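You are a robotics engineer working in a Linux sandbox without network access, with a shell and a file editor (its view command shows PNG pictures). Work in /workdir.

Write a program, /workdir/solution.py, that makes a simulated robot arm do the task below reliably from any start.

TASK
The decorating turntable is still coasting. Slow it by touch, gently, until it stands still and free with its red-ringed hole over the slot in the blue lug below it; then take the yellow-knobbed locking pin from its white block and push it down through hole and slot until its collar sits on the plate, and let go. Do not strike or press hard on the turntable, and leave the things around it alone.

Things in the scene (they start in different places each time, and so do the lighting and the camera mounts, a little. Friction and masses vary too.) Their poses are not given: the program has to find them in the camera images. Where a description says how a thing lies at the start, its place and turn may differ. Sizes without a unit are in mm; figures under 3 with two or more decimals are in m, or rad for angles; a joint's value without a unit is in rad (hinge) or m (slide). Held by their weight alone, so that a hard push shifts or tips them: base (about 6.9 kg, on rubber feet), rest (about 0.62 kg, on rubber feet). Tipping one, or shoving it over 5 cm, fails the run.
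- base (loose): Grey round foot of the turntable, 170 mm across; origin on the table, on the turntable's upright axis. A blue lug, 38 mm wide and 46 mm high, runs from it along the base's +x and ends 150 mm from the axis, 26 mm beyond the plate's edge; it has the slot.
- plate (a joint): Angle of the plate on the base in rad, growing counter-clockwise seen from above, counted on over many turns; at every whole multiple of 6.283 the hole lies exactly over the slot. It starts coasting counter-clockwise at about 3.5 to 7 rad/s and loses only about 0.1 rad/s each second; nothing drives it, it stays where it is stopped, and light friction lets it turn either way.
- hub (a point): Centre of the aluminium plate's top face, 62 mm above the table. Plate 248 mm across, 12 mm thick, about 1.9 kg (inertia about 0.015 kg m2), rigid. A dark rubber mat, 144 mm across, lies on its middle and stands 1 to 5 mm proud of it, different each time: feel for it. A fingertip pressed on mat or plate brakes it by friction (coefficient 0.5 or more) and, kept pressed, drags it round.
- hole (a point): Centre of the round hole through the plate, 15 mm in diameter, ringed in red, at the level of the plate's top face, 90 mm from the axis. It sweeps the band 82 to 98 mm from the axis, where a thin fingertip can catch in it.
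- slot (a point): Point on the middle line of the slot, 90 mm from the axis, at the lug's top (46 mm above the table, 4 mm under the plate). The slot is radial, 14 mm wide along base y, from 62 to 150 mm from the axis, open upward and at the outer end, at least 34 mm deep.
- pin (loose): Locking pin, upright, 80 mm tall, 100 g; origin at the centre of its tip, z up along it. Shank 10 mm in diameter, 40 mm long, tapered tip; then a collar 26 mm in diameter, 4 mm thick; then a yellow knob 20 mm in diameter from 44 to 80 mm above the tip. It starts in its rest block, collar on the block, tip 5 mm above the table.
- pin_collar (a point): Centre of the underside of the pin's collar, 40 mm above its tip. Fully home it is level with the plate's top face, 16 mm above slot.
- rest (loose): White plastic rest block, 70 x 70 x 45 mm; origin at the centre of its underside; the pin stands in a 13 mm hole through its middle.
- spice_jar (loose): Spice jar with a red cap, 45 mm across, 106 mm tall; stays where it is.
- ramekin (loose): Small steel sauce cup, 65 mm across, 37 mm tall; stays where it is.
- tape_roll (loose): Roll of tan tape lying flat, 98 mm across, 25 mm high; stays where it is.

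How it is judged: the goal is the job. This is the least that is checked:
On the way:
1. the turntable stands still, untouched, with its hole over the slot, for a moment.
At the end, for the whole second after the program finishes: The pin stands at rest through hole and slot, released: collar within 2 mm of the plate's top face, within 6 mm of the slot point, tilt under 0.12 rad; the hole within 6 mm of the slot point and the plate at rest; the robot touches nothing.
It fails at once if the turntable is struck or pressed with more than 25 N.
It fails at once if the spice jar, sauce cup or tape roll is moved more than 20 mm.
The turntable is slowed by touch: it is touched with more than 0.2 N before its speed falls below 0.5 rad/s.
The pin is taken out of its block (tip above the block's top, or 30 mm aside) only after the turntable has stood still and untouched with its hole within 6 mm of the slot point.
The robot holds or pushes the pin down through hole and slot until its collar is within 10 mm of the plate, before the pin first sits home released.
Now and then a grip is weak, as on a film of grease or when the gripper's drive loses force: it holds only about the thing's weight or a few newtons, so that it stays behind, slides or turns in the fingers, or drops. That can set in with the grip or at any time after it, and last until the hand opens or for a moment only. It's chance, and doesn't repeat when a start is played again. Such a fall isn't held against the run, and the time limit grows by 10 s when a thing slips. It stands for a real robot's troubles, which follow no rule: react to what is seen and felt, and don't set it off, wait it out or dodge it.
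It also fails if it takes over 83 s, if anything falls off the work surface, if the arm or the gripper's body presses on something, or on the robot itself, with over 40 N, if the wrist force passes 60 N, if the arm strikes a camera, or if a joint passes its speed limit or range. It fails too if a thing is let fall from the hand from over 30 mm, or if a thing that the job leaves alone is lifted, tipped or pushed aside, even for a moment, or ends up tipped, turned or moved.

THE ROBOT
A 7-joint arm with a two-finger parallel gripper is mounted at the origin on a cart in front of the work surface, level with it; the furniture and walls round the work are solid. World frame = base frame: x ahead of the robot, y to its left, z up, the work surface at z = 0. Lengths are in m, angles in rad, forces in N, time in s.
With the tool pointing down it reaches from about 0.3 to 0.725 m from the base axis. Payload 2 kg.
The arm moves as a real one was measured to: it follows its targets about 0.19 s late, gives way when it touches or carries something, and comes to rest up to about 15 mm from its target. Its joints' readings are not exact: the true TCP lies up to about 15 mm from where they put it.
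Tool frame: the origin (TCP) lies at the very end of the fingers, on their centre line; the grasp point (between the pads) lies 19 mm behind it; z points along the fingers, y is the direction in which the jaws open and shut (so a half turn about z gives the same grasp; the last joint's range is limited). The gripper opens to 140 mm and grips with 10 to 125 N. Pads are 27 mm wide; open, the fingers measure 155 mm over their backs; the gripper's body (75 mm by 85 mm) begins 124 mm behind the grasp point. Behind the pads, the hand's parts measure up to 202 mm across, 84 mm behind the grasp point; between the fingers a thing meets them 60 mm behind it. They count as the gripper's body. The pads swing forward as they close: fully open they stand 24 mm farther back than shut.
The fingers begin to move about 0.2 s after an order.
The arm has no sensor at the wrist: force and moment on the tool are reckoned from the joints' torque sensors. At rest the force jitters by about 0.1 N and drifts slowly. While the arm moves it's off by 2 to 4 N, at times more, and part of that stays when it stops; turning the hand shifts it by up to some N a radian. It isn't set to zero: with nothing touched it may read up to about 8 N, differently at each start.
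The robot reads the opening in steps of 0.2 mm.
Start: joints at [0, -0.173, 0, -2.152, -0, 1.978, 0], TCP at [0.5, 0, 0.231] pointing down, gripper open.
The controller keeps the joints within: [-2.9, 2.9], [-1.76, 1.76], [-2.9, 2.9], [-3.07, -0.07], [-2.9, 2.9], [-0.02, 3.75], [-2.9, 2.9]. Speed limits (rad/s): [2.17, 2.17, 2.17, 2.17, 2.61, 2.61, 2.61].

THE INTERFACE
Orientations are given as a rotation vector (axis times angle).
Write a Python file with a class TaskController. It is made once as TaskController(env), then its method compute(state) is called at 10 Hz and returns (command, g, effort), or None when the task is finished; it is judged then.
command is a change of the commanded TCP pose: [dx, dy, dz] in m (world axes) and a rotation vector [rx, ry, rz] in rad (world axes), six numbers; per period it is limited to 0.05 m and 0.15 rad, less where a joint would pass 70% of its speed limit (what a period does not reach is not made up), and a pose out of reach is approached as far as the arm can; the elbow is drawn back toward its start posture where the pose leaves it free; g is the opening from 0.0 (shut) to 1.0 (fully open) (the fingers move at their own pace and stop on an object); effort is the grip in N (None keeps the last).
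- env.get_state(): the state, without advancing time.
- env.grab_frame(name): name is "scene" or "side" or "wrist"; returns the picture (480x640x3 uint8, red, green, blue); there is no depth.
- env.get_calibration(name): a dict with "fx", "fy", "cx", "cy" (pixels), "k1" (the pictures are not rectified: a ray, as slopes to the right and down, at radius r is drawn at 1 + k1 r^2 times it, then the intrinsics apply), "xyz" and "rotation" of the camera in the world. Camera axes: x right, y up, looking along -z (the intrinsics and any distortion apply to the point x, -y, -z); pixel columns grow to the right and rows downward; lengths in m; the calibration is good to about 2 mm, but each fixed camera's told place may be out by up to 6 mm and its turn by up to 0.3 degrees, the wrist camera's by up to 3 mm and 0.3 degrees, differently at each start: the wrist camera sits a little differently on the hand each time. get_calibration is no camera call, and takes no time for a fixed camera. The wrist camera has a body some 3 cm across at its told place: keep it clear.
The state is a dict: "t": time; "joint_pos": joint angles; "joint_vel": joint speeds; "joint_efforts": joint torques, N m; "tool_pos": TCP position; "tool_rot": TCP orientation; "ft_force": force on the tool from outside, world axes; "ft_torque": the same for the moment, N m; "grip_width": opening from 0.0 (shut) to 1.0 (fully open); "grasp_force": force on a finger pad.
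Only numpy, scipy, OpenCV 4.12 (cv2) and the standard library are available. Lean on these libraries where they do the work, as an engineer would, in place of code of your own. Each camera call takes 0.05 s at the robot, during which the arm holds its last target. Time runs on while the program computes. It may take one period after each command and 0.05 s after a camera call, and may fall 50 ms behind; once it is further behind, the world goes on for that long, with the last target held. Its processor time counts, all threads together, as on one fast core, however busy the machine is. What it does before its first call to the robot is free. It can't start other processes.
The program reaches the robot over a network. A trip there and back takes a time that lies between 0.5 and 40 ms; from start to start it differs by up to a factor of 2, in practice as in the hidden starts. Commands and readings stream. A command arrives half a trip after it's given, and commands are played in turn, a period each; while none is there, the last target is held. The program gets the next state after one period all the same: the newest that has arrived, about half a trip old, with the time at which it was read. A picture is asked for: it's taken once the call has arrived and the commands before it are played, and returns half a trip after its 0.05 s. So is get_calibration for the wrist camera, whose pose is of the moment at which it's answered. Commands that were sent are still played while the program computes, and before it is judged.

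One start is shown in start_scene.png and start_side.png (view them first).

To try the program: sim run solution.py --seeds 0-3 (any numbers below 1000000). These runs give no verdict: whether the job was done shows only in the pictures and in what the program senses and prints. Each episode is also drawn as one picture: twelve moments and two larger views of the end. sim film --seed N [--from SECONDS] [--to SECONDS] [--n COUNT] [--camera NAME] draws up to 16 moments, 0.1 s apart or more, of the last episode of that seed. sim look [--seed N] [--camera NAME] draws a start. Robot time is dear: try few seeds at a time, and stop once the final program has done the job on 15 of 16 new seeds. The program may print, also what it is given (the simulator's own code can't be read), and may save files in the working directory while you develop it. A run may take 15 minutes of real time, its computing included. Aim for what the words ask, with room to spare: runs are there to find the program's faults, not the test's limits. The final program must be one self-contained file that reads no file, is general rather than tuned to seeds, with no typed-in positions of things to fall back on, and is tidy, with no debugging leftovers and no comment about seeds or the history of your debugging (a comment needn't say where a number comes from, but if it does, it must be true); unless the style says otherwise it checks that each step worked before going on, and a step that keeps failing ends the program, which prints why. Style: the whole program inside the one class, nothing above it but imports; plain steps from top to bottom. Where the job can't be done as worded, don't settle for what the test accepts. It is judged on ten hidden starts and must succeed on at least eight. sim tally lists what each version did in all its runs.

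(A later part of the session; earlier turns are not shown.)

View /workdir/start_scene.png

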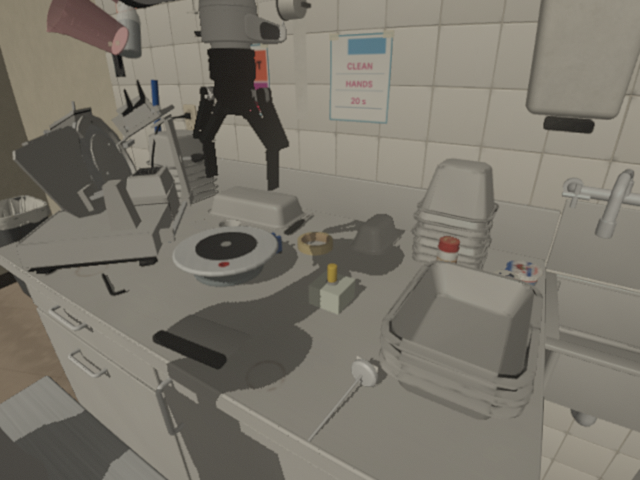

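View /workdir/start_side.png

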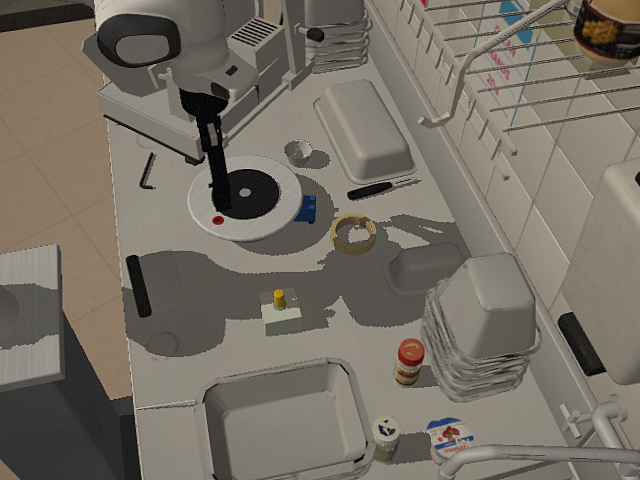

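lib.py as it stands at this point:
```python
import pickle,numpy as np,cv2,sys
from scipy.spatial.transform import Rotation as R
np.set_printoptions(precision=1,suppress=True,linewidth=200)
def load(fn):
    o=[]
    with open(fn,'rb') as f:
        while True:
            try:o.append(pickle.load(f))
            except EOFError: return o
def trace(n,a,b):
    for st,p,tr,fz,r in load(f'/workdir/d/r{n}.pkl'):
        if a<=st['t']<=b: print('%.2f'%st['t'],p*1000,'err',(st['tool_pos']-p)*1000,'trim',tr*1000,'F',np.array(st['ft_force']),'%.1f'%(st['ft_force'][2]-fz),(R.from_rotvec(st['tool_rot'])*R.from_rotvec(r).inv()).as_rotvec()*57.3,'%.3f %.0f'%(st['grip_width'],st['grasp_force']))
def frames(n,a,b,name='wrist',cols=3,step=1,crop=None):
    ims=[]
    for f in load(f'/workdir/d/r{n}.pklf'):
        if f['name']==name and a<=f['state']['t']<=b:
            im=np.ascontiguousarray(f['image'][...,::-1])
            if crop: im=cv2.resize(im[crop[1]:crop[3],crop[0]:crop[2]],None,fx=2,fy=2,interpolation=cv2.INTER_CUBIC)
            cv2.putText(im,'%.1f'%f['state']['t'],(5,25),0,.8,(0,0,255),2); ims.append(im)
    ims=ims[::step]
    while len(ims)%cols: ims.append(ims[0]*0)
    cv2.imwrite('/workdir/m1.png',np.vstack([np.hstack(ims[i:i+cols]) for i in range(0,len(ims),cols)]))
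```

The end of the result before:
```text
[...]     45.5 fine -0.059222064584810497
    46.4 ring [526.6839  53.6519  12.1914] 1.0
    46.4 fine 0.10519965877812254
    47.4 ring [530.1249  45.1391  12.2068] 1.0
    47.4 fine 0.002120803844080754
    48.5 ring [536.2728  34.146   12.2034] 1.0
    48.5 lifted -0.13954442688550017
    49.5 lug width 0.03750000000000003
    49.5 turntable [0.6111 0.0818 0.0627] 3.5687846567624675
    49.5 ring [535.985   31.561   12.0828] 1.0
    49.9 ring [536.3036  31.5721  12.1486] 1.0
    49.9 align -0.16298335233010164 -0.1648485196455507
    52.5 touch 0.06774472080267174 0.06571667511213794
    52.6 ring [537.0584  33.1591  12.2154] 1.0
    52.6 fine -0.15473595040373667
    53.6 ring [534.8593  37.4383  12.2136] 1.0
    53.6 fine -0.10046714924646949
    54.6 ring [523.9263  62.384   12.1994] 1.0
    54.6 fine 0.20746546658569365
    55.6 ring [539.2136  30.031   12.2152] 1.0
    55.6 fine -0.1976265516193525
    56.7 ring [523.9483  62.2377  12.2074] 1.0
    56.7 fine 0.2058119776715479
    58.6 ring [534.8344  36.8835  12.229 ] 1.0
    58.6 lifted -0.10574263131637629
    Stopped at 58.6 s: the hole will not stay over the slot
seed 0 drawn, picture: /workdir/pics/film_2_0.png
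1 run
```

```bash
cd /workdir; python3 -c "
from lib import *
trace(671290,2.8,11.7); trace(671290,32.5,41); frames(671290,0,23,cols=3,step=2)"
```

View /workdir/m1.png

```text
2.81 [563.3  74.1  82.5] err [4.  1.5 3.7] trim [ 0.  -3.2  0.3] F [-1.   2.7 -5.3] -0.4 [ 0.4  0.6 -0.4] 0.000 0
2.91 [563.3  74.1  81.3] err [3.6 1.1 3.5] trim [-0.9 -3.4  0.3] F [ 0.5  2.7 -4.6] 0.4 [ 0.3  0.5 -0.4] 0.000 0
3.01 [563.3  74.1  80.1] err [2.9 0.6 3.1] trim [-1.6 -3.6  0.4] F [-1.   3.8 -5.4] -0.6 [ 0.3  0.5 -0.3] 0.000 0
3.11 [563.3  74.1  78.9] err [2.1 0.2 2.6] trim [-2.1 -3.6  0.7] F [ 1.   3.6 -5.6] -0.7 [ 0.3  0.4 -0.3] 0.000 0
3.21 [563.3  74.1  77.7] err [1.4 0.  2.2] trim [-2.5 -3.7  1. ] F [-0.4  2.4 -4.8] 0.3 [ 0.2  0.4 -0.2] 0.000 0
3.31 [563.3  74.1  76.5] err [ 0.7 -0.1  2.1] trim [-2.7 -3.6  1.4] F [-1.   3.  -4.9] 0.0 [ 0.2  0.4 -0.2] 0.000 0
3.41 [563.3  74.1  75.3] err [ 0.3 -0.1  2.2] trim [-2.7 -3.6  1.8] F [-2.2  3.3 -4.5] 0.6 [ 0.2  0.3 -0.2] 0.000 0
3.51 [563.3  74.1  74.1] err [-0.  -0.1  2.5] trim [-2.7 -3.6  2. ] F [-2.2  4.7 -3.9] 1.5 [ 0.1  0.3 -0.1] 0.000 0
3.61 [563.3  74.1  72.9] err [-0.3 -0.1  3. ] trim [-2.7 -3.6  2.2] F [-1.8  3.3 -5.9] -0.7 [ 0.1  0.3 -0.1] 0.000 0
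3.71 [563.3  74.1  71.7] err [-0.4 -0.1  3.5] trim [-2.5 -3.5  2.2] F [-1.   3.3 -5.2] -0.1 [ 0.1  0.2 -0.1] 0.000 0
3.81 [563.3  74.1  70.5] err [-0.6 -0.1  4.1] trim [-2.4 -3.5  2.1] F [-0.9  2.4 -5.2] -0.3 [ 0.1  0.2 -0.1] 0.000 0
3.91 [563.3  74.1  69.3] err [-0.8 -0.2  4.6] trim [-2.2 -3.5  1.8] F [-0.7  2.9 -4.6] 0.2 [ 0.1  0.1 -0.1] 0.000 0
4.01 [563.3  74.1  68.1] err [-1.  -0.2  5.1] trim [-1.9 -3.4  1.4] F [-1.6  4.1 -4. ] 1.1 [ 0.1  0.1 -0. ] 0.000 0
4.11 [563.3  74.1  66.9] err [-1.2 -0.3  5.5] trim [-1.6 -3.3  1. ] F [-0.9  4.  -4.1] 1.0 [ 0.1  0.  -0. ] 0.000 0
4.21 [563.3  74.1  65.7] err [-1.5 -0.3  5.9] trim [-1.3 -3.3  0.4] F [-0.1  4.6 -4.8] 0.2 [ 0. -0. -0.] 0.000 0
4.31 [563.3  74.1  64.5] err [-1.8 -0.3  6.3] trim [-0.8 -3.2 -0.3] F [ 0.5  3.1 -6.2] -1.1 [ 0. -0. -0.] 0.000 0
4.41 [563.3  74.1  63.3] err [-2.  -0.4  6.7] trim [-0.3 -3.1 -1.1] F [-1.8  3.2 -6.7] -1.8 [ 0.  -0.1 -0. ] 0.000 0
4.51 [563.3  74.1  62.1] err [-2.3 -0.4  7.1] trim [ 0.3 -3.  -2. ] F [-0.6  2.3 -3.9] 0.8 [ 0.  -0.1 -0. ] 0.000 0
4.61 [563.3  74.1  60.9] err [-2.3 -0.4  7.2] trim [ 0.8 -2.9 -2.9] F [-2.2  3.4 -4.1] 0.6 [ 0.  -0.2 -0. ] 0.000 0
4.71 [563.3  74.1  59.7] err [-0.3 -3.1  8.2] trim [ 0.9 -2.1 -4. ] F [ 0.2  1.9 -0.9] 3.8 [-0.2 -0.4  0. ] 0.000 1
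4.81 [563.3  74.1  59.4] err [ 1.7 -5.9  8.4] trim [ 0.5 -0.6 -4. ] F [-0.8  1.  -1.9] 3.1 [-0.3 -0.7 -0. ] 0.000 2
4.91 [563.3  74.1  59.1] err [ 3.7 -8.2  8.8] trim [-0.4  0.9 -4. ] F [-0.2  0.1 -1.6] 3.4 [-0.5 -1.  -0.1] 0.000 2
5.01 [563.3  74.1  58.8] err [ 5.  -9.5  9.1] trim [-1.7  2.4 -4. ] F [-1.  -0.4 -2.2] 2.8 [-0.6 -1.2 -0. ] 0.000 2
5.16 [563.3  74.1  58.5] err [ 5.3 -8.8  9.4] trim [-3.   3.9 -4. ] F [-1.7 -1.7 -0.7] 4.3 [-0.6 -1.3  0.1] 0.000 2
5.26 [563.3  74.1  58.6] err [ 4.9 -7.2  9.1] trim [-4.2  5.4 -4. ] F [-4.2 -1.6  5.3] 10.3 [-0.6 -1.2  0.2] 0.000 5
5.41 [563.3  74.1  59.1] err [ 3.9 -2.9  8.6] trim [-5.2  6.1 -4. ] F [-3.7  0.2  5.4] 10.5 [-0.6 -1.2  0.7] -0.000 5
5.51 [563.3  74.1  59.5] err [ 3.3 -0.1  8.2] trim [-6.   6.1 -4. ] F [-3.   0.7  2.6] 7.6 [-0.6 -1.2  1. ] -0.000 5
5.66 [563.3  74.1  59.7] err [2.7 3.  8. ] trim [-6.7  5.4 -4. ] F [-2.9  1.2  3.4] 8.5 [-0.6 -1.2  1.3] -0.000 4
5.76 [563.3  74.1  60. ] err [2.6 4.  7.7] trim [-7.3  4.4 -4. ] F [-1.7  2.   2.9] 7.9 [-0.6 -1.2  1.4] -0.000 4
5.91 [563.3  74.1  60.2] err [2.5 4.1 7.6] trim [-8.   3.3 -4. ] F [-1.1  1.2  2.3] 7.4 [-0.6 -1.2  1.4] -0.000 4
6.01 [563.3  73.6  60.3] err [2.4 4.6 7.4] trim [-8.6  2.3 -4. ] F [-0.6  2.2  1.7] 6.7 [-0.6 -1.2  1.4] -0.000 4
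6.16 [563.5  72.2  60.3] err [2.1 5.9 7.4] trim [-9.2  1.3 -4. ] F [-0.1  2.9  0.7] 5.7 [-0.6 -1.2  1.4] -0.000 4
6.26 [564.   69.9  60.3] err [1.7 7.8 7.5] trim [-9.8  0.4 -4. ] F [ 0.8  2.7 -0.2] 4.8 [-0.6 -1.2  1.4] -0.000 3
6.36 [564.7  67.   60.2] err [ 1.1 10.1  7.6] trim [-10.4  -0.5  -4. ] F [1.  3.9 1. ] 6.1 [-0.6 -1.2  1.3] -0.000 3
6.46 [565.9  63.4  60.2] err [ 0.1 12.6  7.5] trim [-11.   -1.4  -4. ] F [-0.3  4.9  1.8] 6.8 [-0.6 -1.3  1.2] -0.000 3
6.56 [567.6  59.3  60.3] err [-1.3 14.9  7.5] trim [-11.6  -2.5  -4. ] F [-1.1  5.1  0.6] 5.6 [-0.7 -1.3  1. ] -0.000 3
6.66 [570.   54.8  60.2] err [-3.1 16.6  7.6] trim [-12.1  -3.6  -4. ] F [0.6 7.5 1. ] 6.0 [-0.7 -1.4  0.8] -0.000 3
6.76 [573.1  50.2  60.1] err [-5.2 17.2  7.7] trim [-12.6  -4.6  -4. ] F [-1.5  6.8 -0.8] 4.3 [-0.7 -1.5  0.6] -0.000 3
6.86 [577.   45.7  59.9] err [-7.7 16.6  8.1] trim [-13.   -5.3  -4. ] F [ 1.1  7.6 -1.6] 3.4 [-0.8 -1.7  0.6] 0.000 2
6.96 [581.7  41.4  59.5] err [-11.3  14.5   8.5] trim [-13.2  -5.6  -4. ] F [ 0.   4.7 -2.8] 2.2 [-0.8 -1.7  0.5] 0.000 1
7.06 [587.2  37.6  59.1] err [-15.9  11.5   8.9] trim [-12.7  -5.4  -4. ] F [ 0.3  6.8 -1.5] 3.5 [-0.9 -1.8  0.5] 0.000 2
7.16 [593.4  34.5  58.8] err [-20.4   8.9   9.2] trim [-11.7  -4.8  -4. ] F [ 2.   5.1 -1.1] 3.9 [-0.9 -1.9  0.5] 0.000 2
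7.26 [600.1  32.2  58.5] err [-24.5   6.7   9.5] trim [-11.7  -4.8  -4. ] F [ 0.4  6.1 -2.4] 2.6 [-1.  -2.   0.5] 0.000 2
7.36 [607.2  30.9  58.3] err [-27.4   4.7   9.8] trim [-11.7  -4.8  -4. ] F [-2.9  5.2  0.3] 5.3 [-1.  -2.2  0.6] 0.000 3
7.46 [614.4  30.6  58.2] err [-29.2   1.4   9.9] trim [-11.7  -4.8  -4. ] F [-2.3  4.  -0.1] 4.9 [-1.  -2.4  0.6] 0.000 3
7.56 [621.6  31.3  58.1] err [-29.8  -2.8  10.1] trim [-11.7  -4.8  -4. ] F [-2.5  4.3  1.2] 6.3 [-1.1 -2.6  0.6] 0.000 3
7.66 [628.4  33.1  58.1] err [-29.7  -7.2  10.1] trim [-11.7  -4.8  -4. ] F [-1.5  2.7  0.2] 5.2 [-1.1 -2.7  0.5] 0.000 3
7.76 [634.8  35.7  58. ] err [-29.  -11.5  10.2] trim [-11.7  -4.8  -4. ] F [-1.5  2.2  0.8] 5.8 [-1.1 -2.7  0.5] -0.000 3
7.86 [640.6  39.   58. ] err [-27.9 -15.6  10.2] trim [-11.7  -4.8  -4. ] F [-0.6  0.3  1.6] 6.6 [-1.2 -2.7  0.5] -0.000 3
7.96 [645.7  42.9  58.1] err [-26.1 -19.4  10.2] trim [-11.7  -4.8  -4. ] F [-4.  -0.6  0.8] 5.8 [-1.2 -2.7  0.5] -0.000 3
8.06 [650.   47.1  58. ] err [-23.5 -23.   10.3] trim [-11.7  -4.8  -4. ] F [-0.9  1.1  0.3] 5.3 [-1.2 -2.7  0.5] -0.000 3
8.16 [653.4  51.4  57.9] err [-20.3 -25.7  10.5] trim [-11.7  -4.8  -4. ] F [-0.6 -0.1 -0.7] 4.3 [-1.2 -2.8  0.6] -0.000 3
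8.26 [656.2  55.6  57.7] err [-16.7 -27.5  10.7] trim [-10.2  -3.3  -4. ] F [-0.8  0.1 -0.1] 4.9 [-1.2 -2.9  0.8] -0.000 3
8.36 [658.2  59.6  57.5] err [-12.9 -28.4  10.9] trim [-9.1 -1.8 -4. ] F [-0.1 -1.4 -0.5] 4.5 [-1.2 -3.1  1. ] -0.000 3
8.46 [659.7  63.1  57.4] err [ -8.9 -28.   11.1] trim [-8.4 -0.3 -4. ] F [ 1.  -1.6 -0.2] 4.8 [-1.2 -3.2  1.3] -0.000 3
8.56 [660.7  66.   57.3] err [ -4.6 -26.3  11.2] trim [-8.4  1.2 -4. ] F [-0.6 -0.3  0.7] 5.8 [-1.1 -3.4  1.5] -0.000 3
8.66 [661.3  68.2  57.2] err [ -0.3 -22.9  11.4] trim [-9.1  2.7 -4. ] F [ 0.2 -1.5 -0.1] 4.9 [-1.1 -3.6  1.6] -0.000 3
8.76 [661.6  69.6  57. ] err [  3.6 -18.   11.6] trim [-10.5   4.2  -4. ] F [ 3.3 -0.8 -1.4] 3.6 [-1.  -3.8  1.7] -0.000 3
8.86 [661.7  70.   56.9] err [  6.5 -12.1  11.8] trim [-12.    5.7  -4. ] F [3.4 0.1 1.1] 6.1 [-0.9 -4.   1.7] -0.000 3
8.96 [661.7  70.   56.8] err [ 8.2 -6.4 11.9] trim [-13.5   6.9  -4. ] F [ 2.3 -0.8 -0.4] 4.6 [-0.8 -4.1  1.8] -0.000 3
9.06 [661.7  70.   56.6] err [ 8.7 -1.9 12.1] trim [-15.    7.2  -4. ] F [ 2.1  1.2 -1. ] 4.0 [-0.7 -4.2  1.8] -0.000 2
9.16 [661.7  70.   56.4] err [ 8.4  1.2 12.3] trim [-16.5   6.9  -4. ] F [ 4.7  2.7 -0.5] 4.5 [-0.7 -4.2  1.8] -0.000 2
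9.26 [661.7  70.   56.3] err [ 8.3  2.9 12.4] trim [-18.    6.2  -4. ] F [3.7 1.6 1.2] 6.2 [-0.6 -4.2  1.8] -0.000 2
9.36 [661.7  70.   56.3] err [ 8.2  3.3 12.4] trim [-19.5   5.4  -4. ] F [5.  2.2 0.8] 5.8 [-0.6 -4.2  1.8] -0.000 2
9.46 [661.7  70.   59.3] err [8.2 3.3 9.4] trim [-19.5   5.4  -4. ] F [3.8 0.7 0.7] 5.7 [-0.6 -4.2  1.8] -0.000 3
9.56 [661.7  70.   62.3] err [8.2 3.3 6.3] trim [-19.5   5.4  -4. ] F [4.5 1.2 0.2] 5.3 [-0.6 -4.2  1.8] -0.000 3
9.66 [661.7  70.   65.3] err [8.2 3.2 3.3] trim [-19.5   5.4  -4. ] F [4.1 0.3 0.4] 5.4 [-0.6 -4.2  1.8] -0.000 3
9.76 [661.7  70.   68.3] err [8.2 3.2 0.4] trim [-19.5   5.4  -4. ] F [ 4.2  0.3 -0.8] 4.3 [-0.6 -4.2  1.8] -0.000 2
9.86 [661.7  70.   71.3] err [ 8.1  3.2 -2.5] trim [-19.5   5.4  -4. ] F [ 2.9  1.  -0.8] 4.2 [-0.6 -4.2  1.8] -0.000 2
9.96 [661.7  70.   74.3] err [ 6.4  3.  -5.4] trim [-19.5   5.4  -4. ] F [ 1.7 -0.2 -2.1] 2.9 [-0.7 -3.9  1.8] -0.000 1
10.06 [661.7  70.   77.3] err [ 2.9  2.5 -8.4] trim [-19.5   5.4  -4. ] F [ 2.5  4.  -3. ] 2.0 [-0.7 -3.3  1.8] -0.000 1
10.16 [661.7  70.   80.3] err [ -1.2   2.  -11.4] trim [-19.5   5.4  -4. ] F [ 0.7  2.8 -4.6] 0.4 [-0.8 -2.7  1.8] -0.000 0
10.26 [661.7  70.   80.3] err [ -4.8   1.8 -11.2] trim [-19.5   5.4  -4. ] F [-0.5  1.7 -5.5] -0.5 [-0.9 -2.1  1.8] -0.000 0
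10.36 [661.7  70.   80.3] err [ -6.5   1.9 -10.1] trim [-19.5   5.4  -4. ] F [-0.8  1.9 -4.1] 0.9 [-0.9 -1.9  1.8] -0.000 0
10.46 [661.7  70.   80.3] err [-7.   2.  -8.3] trim [-19.5   5.4  -4. ] F [-0.1  4.5 -7. ] -2.0 [-0.9 -1.9  1.8] -0.000 0
10.56 [657.2  70.4  82.9] err [-2.5  1.6 -9.7] trim [-18.    4.9  -2.5] F [-1.3  3.7 -5.8] -0.8 [-0.9 -1.9  1.8] -0.000 0
10.66 [645.8  71.2  89.4] err [  8.9   0.8 -15.7] trim [-16.5   4.4  -1. ] F [ 0.   2.6 -5.5] -0.5 [-0.9 -1.9  1.8] -0.000 0
10.76 [631.1  72.4  97.8] err [ 22.6  -0.5 -23.6] trim [-16.5   4.4  -1. ] F [-1.9  3.3 -5.3] -0.3 [-0.9 -1.8  1.7] -0.000 0
10.86 [616.3  73.5 106.2] err [ 34.   -1.9 -29.3] trim [-16.5   4.4  -1. ] F [-0.4  4.1 -6.2] -1.2 [-0.9 -1.5  1.6] -0.000 0
10.96 [604.9  74.3 112.7] err [ 38.6  -2.5 -30.1] trim [-16.5   4.4  -1. ] F [ 1.3  3.4 -6.8] -1.8 [-0.9 -1.4  1.5] -0.000 0
11.06 [600.4  74.7 115.3] err [ 32.4  -1.5 -24.5] trim [-16.5   4.4  -1. ] F [-0.2  2.7 -5. ] 0.0 [-0.9 -1.3  1.5] -0.000 0
11.16 [600.4  74.7 115.3] err [ 19.7   0.3 -15.2] trim [-16.5   4.4  -1. ] F [-0.8  4.  -8.6] -3.6 [-0.9 -1.3  1.5] -0.000 0
11.26 [600.4  74.7 115.3] err [ 8.3  1.7 -7. ] trim [-16.5   4.4  -1. ] F [-2.4  2.7 -5.2] -0.2 [-0.8 -1.3  1.5] -0.000 0
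11.36 [600.4  74.7 115.3] err [ 0.7  2.1 -1.9] trim [-16.6   3.9  -0.5] F [-1.8  3.2 -5.6] -0.6 [-0.8 -1.4  1.5] -0.000 0
11.46 [600.4  74.7 115.3] err [-3.7  1.7 -0.3] trim [-15.7   3.4  -0.5] F [ 0.4  2.3 -6.1] -1.1 [-0.8 -1.4  1.5] -0.000 0
11.56 [600.4  74.7 115.3] err [-5.6  1.4 -0.8] trim [-14.2   3.1  -0.2] F [-0.3  4.1 -5.1] -0.1 [-0.9 -1.2  1.5] -0.000 0
32.58 [565.5  75.8  83.3] err [31.8 -0.1 25.5] trim [-1.4 -4.5  0.5] F [ 0.3  2.5 -4.2] 1.0 [-0.2 -0.3 -0.7] -0.000 0
32.67 [561.6  75.8  79.9] err [27.  -1.2 21.1] trim [-1.4 -4.5  0.5] F [-1.5  4.4 -2.4] 2.8 [-0.3  0.7 -0.7] -0.000 0
32.77 [561.6  75.8  79.9] err [17.7 -2.4 10.2] trim [-1.4 -4.5  0.5] F [-0.7  3.  -4.6] 0.6 [-0.4  1.3 -0.7] -0.000 0
32.88 [561.6  75.8  79.9] err [ 9.2 -3.4  0.7] trim [-2.7 -3.7  1.2] F [-1.7  2.3 -5.5] -0.3 [-0.4  1.6 -0.7] -0.000 0
32.98 [561.6  75.8  79.9] err [ 3.6 -4.1 -4.2] trim [-3.6 -2.6  2.3] F [-0.3  3.6 -3.2] 2.0 [-0.5  1.8 -0.7] -0.000 0
33.08 [561.6  75.8  78.7] err [ 1.4 -4.1 -3.2] trim [-4.  -1.6  3.4] F [ 0.3  3.7 -4.2] 1.0 [-0.4  1.8 -0.7] -0.000 0
33.17 [561.6  75.8  77.5] err [ 0.7 -3.4 -0.1] trim [-4.2 -0.8  4. ] F [ 0.7  2.3 -4.2] 0.0 [-0.4  1.6 -0.6] -0.000 0
33.27 [561.6  75.8  76.3] err [ 0.3 -2.5  3.2] trim [-4.2 -0.1  4.1] F [ 0.7  3.1 -6.1] -1.9 [-0.3  1.3 -0.5] -0.000 0
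33.38 [561.6  75.8  75.1] err [-0.1 -1.6  5.5] trim [-4.2  0.3  3.6] F [ 0.7  4.6 -4.4] -0.2 [-0.3  1.1 -0.4] -0.000 0
33.48 [561.6  75.8  73.9] err [-0.5 -0.9  6.4] trim [-4.1  0.5  2.9] F [-1.3  3.8 -5.6] -1.4 [-0.3  0.9 -0.4] -0.000 0
33.58 [561.6  75.8  72.7] err [-0.8 -0.4  6.3] trim [-3.9  0.6  2.2] F [-1.1  2.7 -6.5] -2.3 [-0.2  0.8 -0.3] -0.000 0
33.67 [561.6  75.8  71.5] err [-1.2 -0.2  5.9] trim [-3.6  0.6  1.7] F [-0.2  3.3 -5.4] -1.2 [-0.2  0.6 -0.3] -0.000 0
33.77 [561.6  75.8  70.3] err [-1.6 -0.2  5.5] trim [-3.2  0.7  1.2] F [-1.1  3.8 -4.3] 0.1 [-0.2  0.5 -0.3] -0.000 0
33.88 [561.6  75.8  69.1] err [-1.9 -0.2  5.4] trim [-2.7  0.7  0.7] F [-0.8  2.4 -2.3] 2.2 [-0.2  0.5 -0.3] -0.000 0
33.98 [561.6  75.8  67.9] err [-2.1 -0.2  5.5] trim [-2.2  0.8  0.3] F [-1.2  1.9 -5.3] -0.3 [-0.2  0.4 -0.3] -0.000 0
34.08 [561.6  75.8  66.7] err [-2.2 -0.2  5.8] trim [-1.6  0.8 -0.3] F [-1.5  3.6 -4.1] 1.2 [-0.2  0.3 -0.3] -0.000 0
34.17 [561.6  75.8  65.5] err [-2.3 -0.2  6.1] trim [-1.   0.9 -0.9] F [-0.6  3.6 -3.8] 1.2 [-0.1  0.2 -0.2] -0.000 0
34.27 [561.6  75.8  64.3] err [-2.3 -0.2  6.6] trim [-0.4  0.9 -1.7] F [-0.4  3.5 -3.9] 0.5 [-0.1  0.1 -0.2] -0.000 0
34.38 [561.6  75.8  63.1] err [-2.3 -0.2  6.9] trim [ 0.1  1.  -2.5] F [ 1.1  2.1 -4.4] 0.5 [-0.1  0.1 -0.2] -0.000 0
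34.48 [561.6  75.8  61.9] err [-2.1 -0.2  6.8] trim [ 0.7  1.  -3.3] F [-1.3  2.8 -3.1] 1.8 [-0.1  0.  -0.2] -0.000 0
34.58 [561.6  75.5  61.7] err [-2.   0.2  6.1] trim [ 1.1  1.1 -3.3] F [-3.2  2.8  2.2] 7.1 [-0.1 -0.  -0.1] -0.000 2
34.73 [561.7  74.7  61.8] err [-2.   0.9  6. ] trim [ 1.6  1.1 -3.3] F [-3.   3.6  2.7] 7.6 [-0.1 -0.  -0.1] -0.000 3
34.83 [561.8  74.   62. ] err [-2.1  1.6  5.8] trim [ 2.1  1.2 -3.3] F [-2.8  3.   2.8] 7.7 [-0.1 -0.  -0.1] -0.000 3
34.92 [561.8  73.7  62.2] err [-2.2  1.9  5.6] trim [ 2.6  1.1 -3.3] F [-2.4  2.8  2.3] 7.2 [-0.1 -0.  -0.1] -0.000 3
35.02 [561.8  73.7  62.3] err [-2.2  1.9  5.5] trim [ 3.1  0.9 -3.3] F [-2.6  3.3  2. ] 6.8 [-0.1 -0.  -0.1] -0.000 3
35.12 [561.8  73.7  62.4] err [-2.2  1.9  5.4] trim [ 3.6  0.5 -3.3] F [-2.4  3.2  1.5] 6.4 [-0.1 -0.  -0. ] -0.000 3
35.23 [561.8  73.7  62.5] err [-2.2  1.9  5.4] trim [ 4.2  0.  -3.3] F [-2.6  3.   1.6] 6.4 [-0.1 -0.  -0. ] -0.000 3
35.33 [561.8  73.7  62.5] err [-2.2  1.9  5.3] trim [ 4.7 -0.5 -3.3] F [-2.9  3.   1.6] 6.5 [-0.1 -0.  -0. ] -0.000 3
35.42 [561.8  73.7  62.5] err [-2.2  1.8  5.3] trim [ 5.3 -0.9 -3.3] F [-2.6  2.2  1.1] 6.0 [-0.1 -0.   0. ] -0.000 3
35.52 [561.9  73.4  62.6] err [-2.2  1.9  5.3] trim [ 5.8 -1.3 -3.3] F [-2.7  2.   1.2] 6.1 [-0.1 -0.   0. ] -0.000 2
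35.67 [562.   72.8  62.5] err [-2.3  2.3  5.3] trim [ 6.3 -1.7 -3.3] F [-2.5  2.4  0.4] 5.3 [-0.1 -0.   0.1] -0.000 2
35.77 [562.1  72.2  62.4] err [-2.4  2.8  5.4] trim [ 6.9 -2.  -3.3] F [-3.2  2.5  0.8] 5.6 [-0.1 -0.   0.1] -0.000 2
35.88 [562.1  71.9  62.4] err [-2.4  2.9  5.5] trim [ 7.4 -2.4 -3.3] F [-4.5  2.6  0.5] 5.4 [-0.1 -0.   0.2] -0.000 2
35.98 [562.1  71.9  62.3] err [-2.2  2.5  5.5] trim [ 7.9 -2.8 -3.3] F [-2.8  3.3  1. ] 5.9 [-0.1 -0.   0.2] -0.000 2
36.08 [562.1  71.9  62.3] err [-1.9  1.8  5.5] trim [ 8.4 -3.2 -3.3] F [-2.   3.6  1. ] 5.8 [-0.1 -0.   0.2] -0.000 2
36.17 [562.1  71.9  62.3] err [-1.5  0.9  5.5] trim [ 8.8 -3.4 -3.3] F [-0.6  4.   1.1] 6.0 [-0.1 -0.   0.2] -0.000 2
36.27 [562.1  71.9  62.1] err [-1.  -0.   5.7] trim [ 9.  -3.4 -3.3] F [-2.2  4.9 -1.8] 3.0 [-0.1 -0.1  0.2] -0.000 2
36.38 [562.1  71.9  61.8] err [-0.5 -0.8  6. ] trim [ 9.1 -3.2 -3.3] F [-4.2  2.7 -1.1] 3.8 [-0.1 -0.1  0.2] -0.000 2
36.48 [562.   72.5  61.6] err [-0.1 -2.   6.3] trim [ 9.2 -2.8 -3.3] F [-3.8  4.4 -1.1] 3.8 [-0.2 -0.1  0.2] -0.000 2
36.62 [561.8  73.7  61.3] err [ 0.3 -3.4  6.5] trim [ 9.2 -2.4 -3.3] F [-4.6  4.2 -0.2] 4.7 [-0.2 -0.1  0.2] -0.000 2
36.73 [561.7  75.   61.2] err [ 0.5 -4.7  6.7] trim [ 9.2 -2.  -3.3] F [-4.9  4.4 -0.1] 4.8 [-0.2 -0.1  0.2] -0.000 2
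36.83 [561.6  75.5  61.1] err [ 0.5 -5.3  6.8] trim [ 9.1 -1.4 -3.3] F [-4.5  4.3  0.2] 5.1 [-0.2 -0.1  0.2] -0.000 2
36.92 [561.6  75.5  61. ] err [ 0.5 -5.2  6.9] trim [ 9.1 -0.6 -3.3] F [-4.3  4.2  0.2] 5.0 [-0.2 -0.1  0.2] -0.000 3
37.02 [561.6  75.5  60.8] err [ 0.5 -5.1  7.1] trim [ 9.   0.6 -3.3] F [-4.7  3.8 -0.6] 4.3 [-0.1 -0.1  0.2] -0.000 3
37.12 [561.6  75.5  60.7] err [ 0.5 -4.9  7.1] trim [ 8.8  1.8 -3.3] F [-4.5  2.8  1.2] 6.1 [-0.1 -0.1  0.2] -0.000 3
37.23 [561.6  75.5  60.7] err [ 0.5 -4.7  7.1] trim [ 8.7  3.  -3.3] F [-4.8  1.4  1.7] 6.6 [-0.1 -0.1  0.2] -0.000 3
37.33 [561.6  75.5  60.8] err [ 0.4 -4.6  7. ] trim [ 8.6  4.1 -3.3] F [-5.   0.4  1.5] 6.4 [-0.1 -0.1  0.2] -0.000 3
37.42 [561.5  76.   60.9] err [ 0.5 -4.8  6.9] trim [ 8.5  5.2 -3.3] F [-4.3 -0.5  2.5] 7.4 [-0.1 -0.1  0.2] -0.000 3
37.58 [561.4  77.   61. ] err [ 0.5 -5.1  6.9] trim [ 8.4  6.1 -3.3] F [-3.5 -0.2  0.7] 5.6 [-0.1 -0.1  0.3] -0.000 3
37.67 [561.4  78.   60.9] err [ 0.5 -5.2  6.9] trim [ 8.4  6.8 -3.3] F [-4.5 -0.8  1. ] 5.9 [-0.1 -0.1  0.4] 0.000 3
37.77 [561.3  78.5  60.9] err [ 0.5 -4.1  6.9] trim [ 8.3  7.2 -3.3] F [-3.7 -0.3  0.9] 5.8 [-0.1 -0.1  0.5] 0.000 3
37.88 [561.3  78.5  60.8] err [ 0.4 -2.1  7. ] trim [ 8.2  7.3 -3.3] F [-3.   0.4  0.2] 5.1 [-0.1 -0.1  0.7] -0.000 2
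37.98 [561.3  78.5  60.6] err [0.4 0.  7.3] trim [ 8.1  7.2 -3.3] F [-2.2  1.6 -2.3] 2.6 [-0.1 -0.1  0.9] -0.000 2
38.08 [561.3  78.5  60.2] err [0.4 1.8 7.6] trim [ 8.   6.8 -3.3] F [-4.   2.1 -1.2] 3.7 [-0.1 -0.1  1.1] -0.000 2
38.17 [561.3  78.5  60. ] err [0.5 3.  7.8] trim [ 7.9  6.  -3.3] F [-1.9 -0.1 -0.1] 4.7 [-0.1 -0.1  1.2] -0.000 3
38.27 [561.3  78.5  59.9] err [0.5 3.4 8. ] trim [ 7.8  5.2 -3.3] F [-0.5 -0.5 -0.1] 4.8 [-0.1 -0.1  1.3] -0.000 3
38.38 [561.4  77.7  59.7] err [0.4 4.1 8.1] trim [ 7.7  4.3 -3.3] F [-0.4 -1.2  0.3] 5.2 [-0.1 -0.1  1.3] -0.000 3
38.53 [561.6  75.8  59.7] err [0.3 6.  8.2] trim [ 7.5  3.5 -3.3] F [-0.5 -0.6  0.5] 5.4 [-0.1 -0.1  1.3] -0.000 3
38.63 [561.9  73.6  59.6] err [-0.   8.2  8.3] trim [ 7.4  2.7 -3.3] F [-0.9  0.1  0. ] 4.9 [-0.1 -0.1  1.3] -0.000 3
38.73 [562.2  71.7  59.4] err [-0.3  9.7  8.4] trim [ 7.3  1.7 -3.3] F [-0.6  1.7  0.4] 5.3 [-0.1 -0.1  1.2] -0.000 3
38.83 [562.3  71.   59.3] err [-0.3  9.7  8.5] trim [ 7.2  0.5 -3.3] F [-2.   2.5 -0.3] 4.5 [-0.1 -0.1  1.2] -0.000 3
38.93 [562.3  71.   59.1] err [-0.   8.5  8.7] trim [ 7.1 -1.  -3.3] F [-1.5  5.8 -1.6] 3.3 [-0.1 -0.2  1. ] -0.000 3
39.03 [562.3  71.   58.9] err [0.5 6.8 8.9] trim [ 6.9 -2.5 -3.3] F [-3.1  4.6  0.5] 5.4 [-0.1 -0.2  0.9] -0.000 3
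39.13 [562.3  71.   58.8] err [1.2 4.6 9. ] trim [ 6.6 -3.6 -3.3] F [-2.2  6.6 -0. ] 4.8 [-0.1 -0.3  0.7] -0.000 3
39.23 [562.3  71.   58.6] err [2.  2.4 9.2] trim [ 6.1 -4.2 -3.3] F [-3.1  4.  -0.3] 4.6 [-0.1 -0.3  0.4] -0.000 3
39.33 [562.3  71.   58.4] err [2.7 0.3 9.4] trim [ 5.5 -4.3 -3.3] F [-2.4  6.4 -0.2] 4.7 [-0.1 -0.4  0.3] -0.000 3
39.43 [562.3  71.   61.4] err [ 3.3 -1.2  6.4] trim [ 5.5 -4.3 -3.3] F [-1.   2.9  0.9] 5.8 [-0.1 -0.5  0.2] -0.000 3
39.53 [562.3  71.   64.4] err [ 3.7 -2.1  3.4] trim [ 5.5 -4.3 -3.3] F [-1.6  4.7 -0.2] 4.6 [-0.1 -0.5  0.2] -0.000 2
39.63 [562.3  71.   67.4] err [ 3.7 -2.3  0.4] trim [ 5.5 -4.3 -3.3] F [-1.4  5.2 -0.1] 4.7 [-0.1 -0.5  0.2] -0.000 2
39.73 [562.3  71.   70.4] err [ 3.8 -2.3 -2.6] trim [ 5.5 -4.3 -3.3] F [-1.7  5.6 -0.2] 4.6 [-0.1 -0.5  0.2] -0.000 2
39.83 [562.3  71.   73.4] err [ 3.9 -2.3 -5.5] trim [ 5.5 -4.3 -3.3] F [-1.8  5.3 -1.1] 3.8 [-0.1 -0.5  0.2] -0.000 2
39.93 [562.3  71.   76.4] err [ 3.9 -2.3 -8.4] trim [ 5.5 -4.3 -3.3] F [-2.3  5.4 -1.8] 3.1 [-0.1 -0.5  0.2] -0.000 1
40.03 [562.3  71.   79.4] err [  4.1  -2.3 -11.4] trim [ 5.5 -4.3 -3.3] F [-1.7  5.  -4.3] 0.6 [-0.1 -0.6  0.2] -0.000 0
40.13 [562.3  71.   82.4] err [  4.7  -2.2 -13.9] trim [ 5.5 -4.3 -3.3] F [-2.3  4.3 -5.4] -0.5 [-0.1 -0.6  0.2] -0.000 0
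40.23 [562.3  71.   82.4] err [  6.3  -2.  -12.6] trim [ 5.5 -4.3 -3.3] F [-1.4  1.5 -6.1] -1.2 [-0.1 -0.8  0.2] -0.000 0
40.33 [562.3  71.   82.4] err [  8.2  -1.8 -10.7] trim [ 5.5 -4.3 -3.3] F [-1.5  3.9 -7. ] -2.1 [-0.1 -1.   0.2] -0.000 0
40.43 [562.3  71.   82.4] err [ 9.6 -1.6 -8.9] trim [ 5.5 -4.3 -3.3] F [-3.1  4.8 -4.5] 0.4 [-0.  -1.2  0.2] -0.000 0
40.53 [566.1  71.4  85.6] err [  6.3  -2.  -11.1] trim [ 4.  -3.9 -1.8] F [-1.4  4.1 -5.1] -0.2 [-0.  -1.3  0.2] -0.000 0
40.68 [575.2  72.5  93.1] err [ -2.6  -3.1 -18.3] trim [ 2.5 -3.5 -0.3] F [-0.9  5.1 -5.4] -0.5 [-0.  -1.4  0.2] -0.000 0
40.78 [586.   73.8 102.1] err [-12.7  -4.3 -26.3] trim [ 1.  -3.2  1.2] F [-2.3  3.5 -7.8] -3.0 [-0.  -1.4  0.1] -0.000 0
40.88 [595.1  74.9 109.6] err [-19.8  -5.1 -29.1] trim [ 1.  -3.2  1.2] F [-4.1  3.7 -5.9] -1.0 [-0.  -1.2  0.1] -0.000 0
40.98 [598.9  75.3 112.8] err [-18.6  -5.  -22.4] trim [ 1.  -3.2  1.2] F [-1.5  2.  -6.9] -2.0 [-0.1 -1.1  0.1] -0.000 0
```

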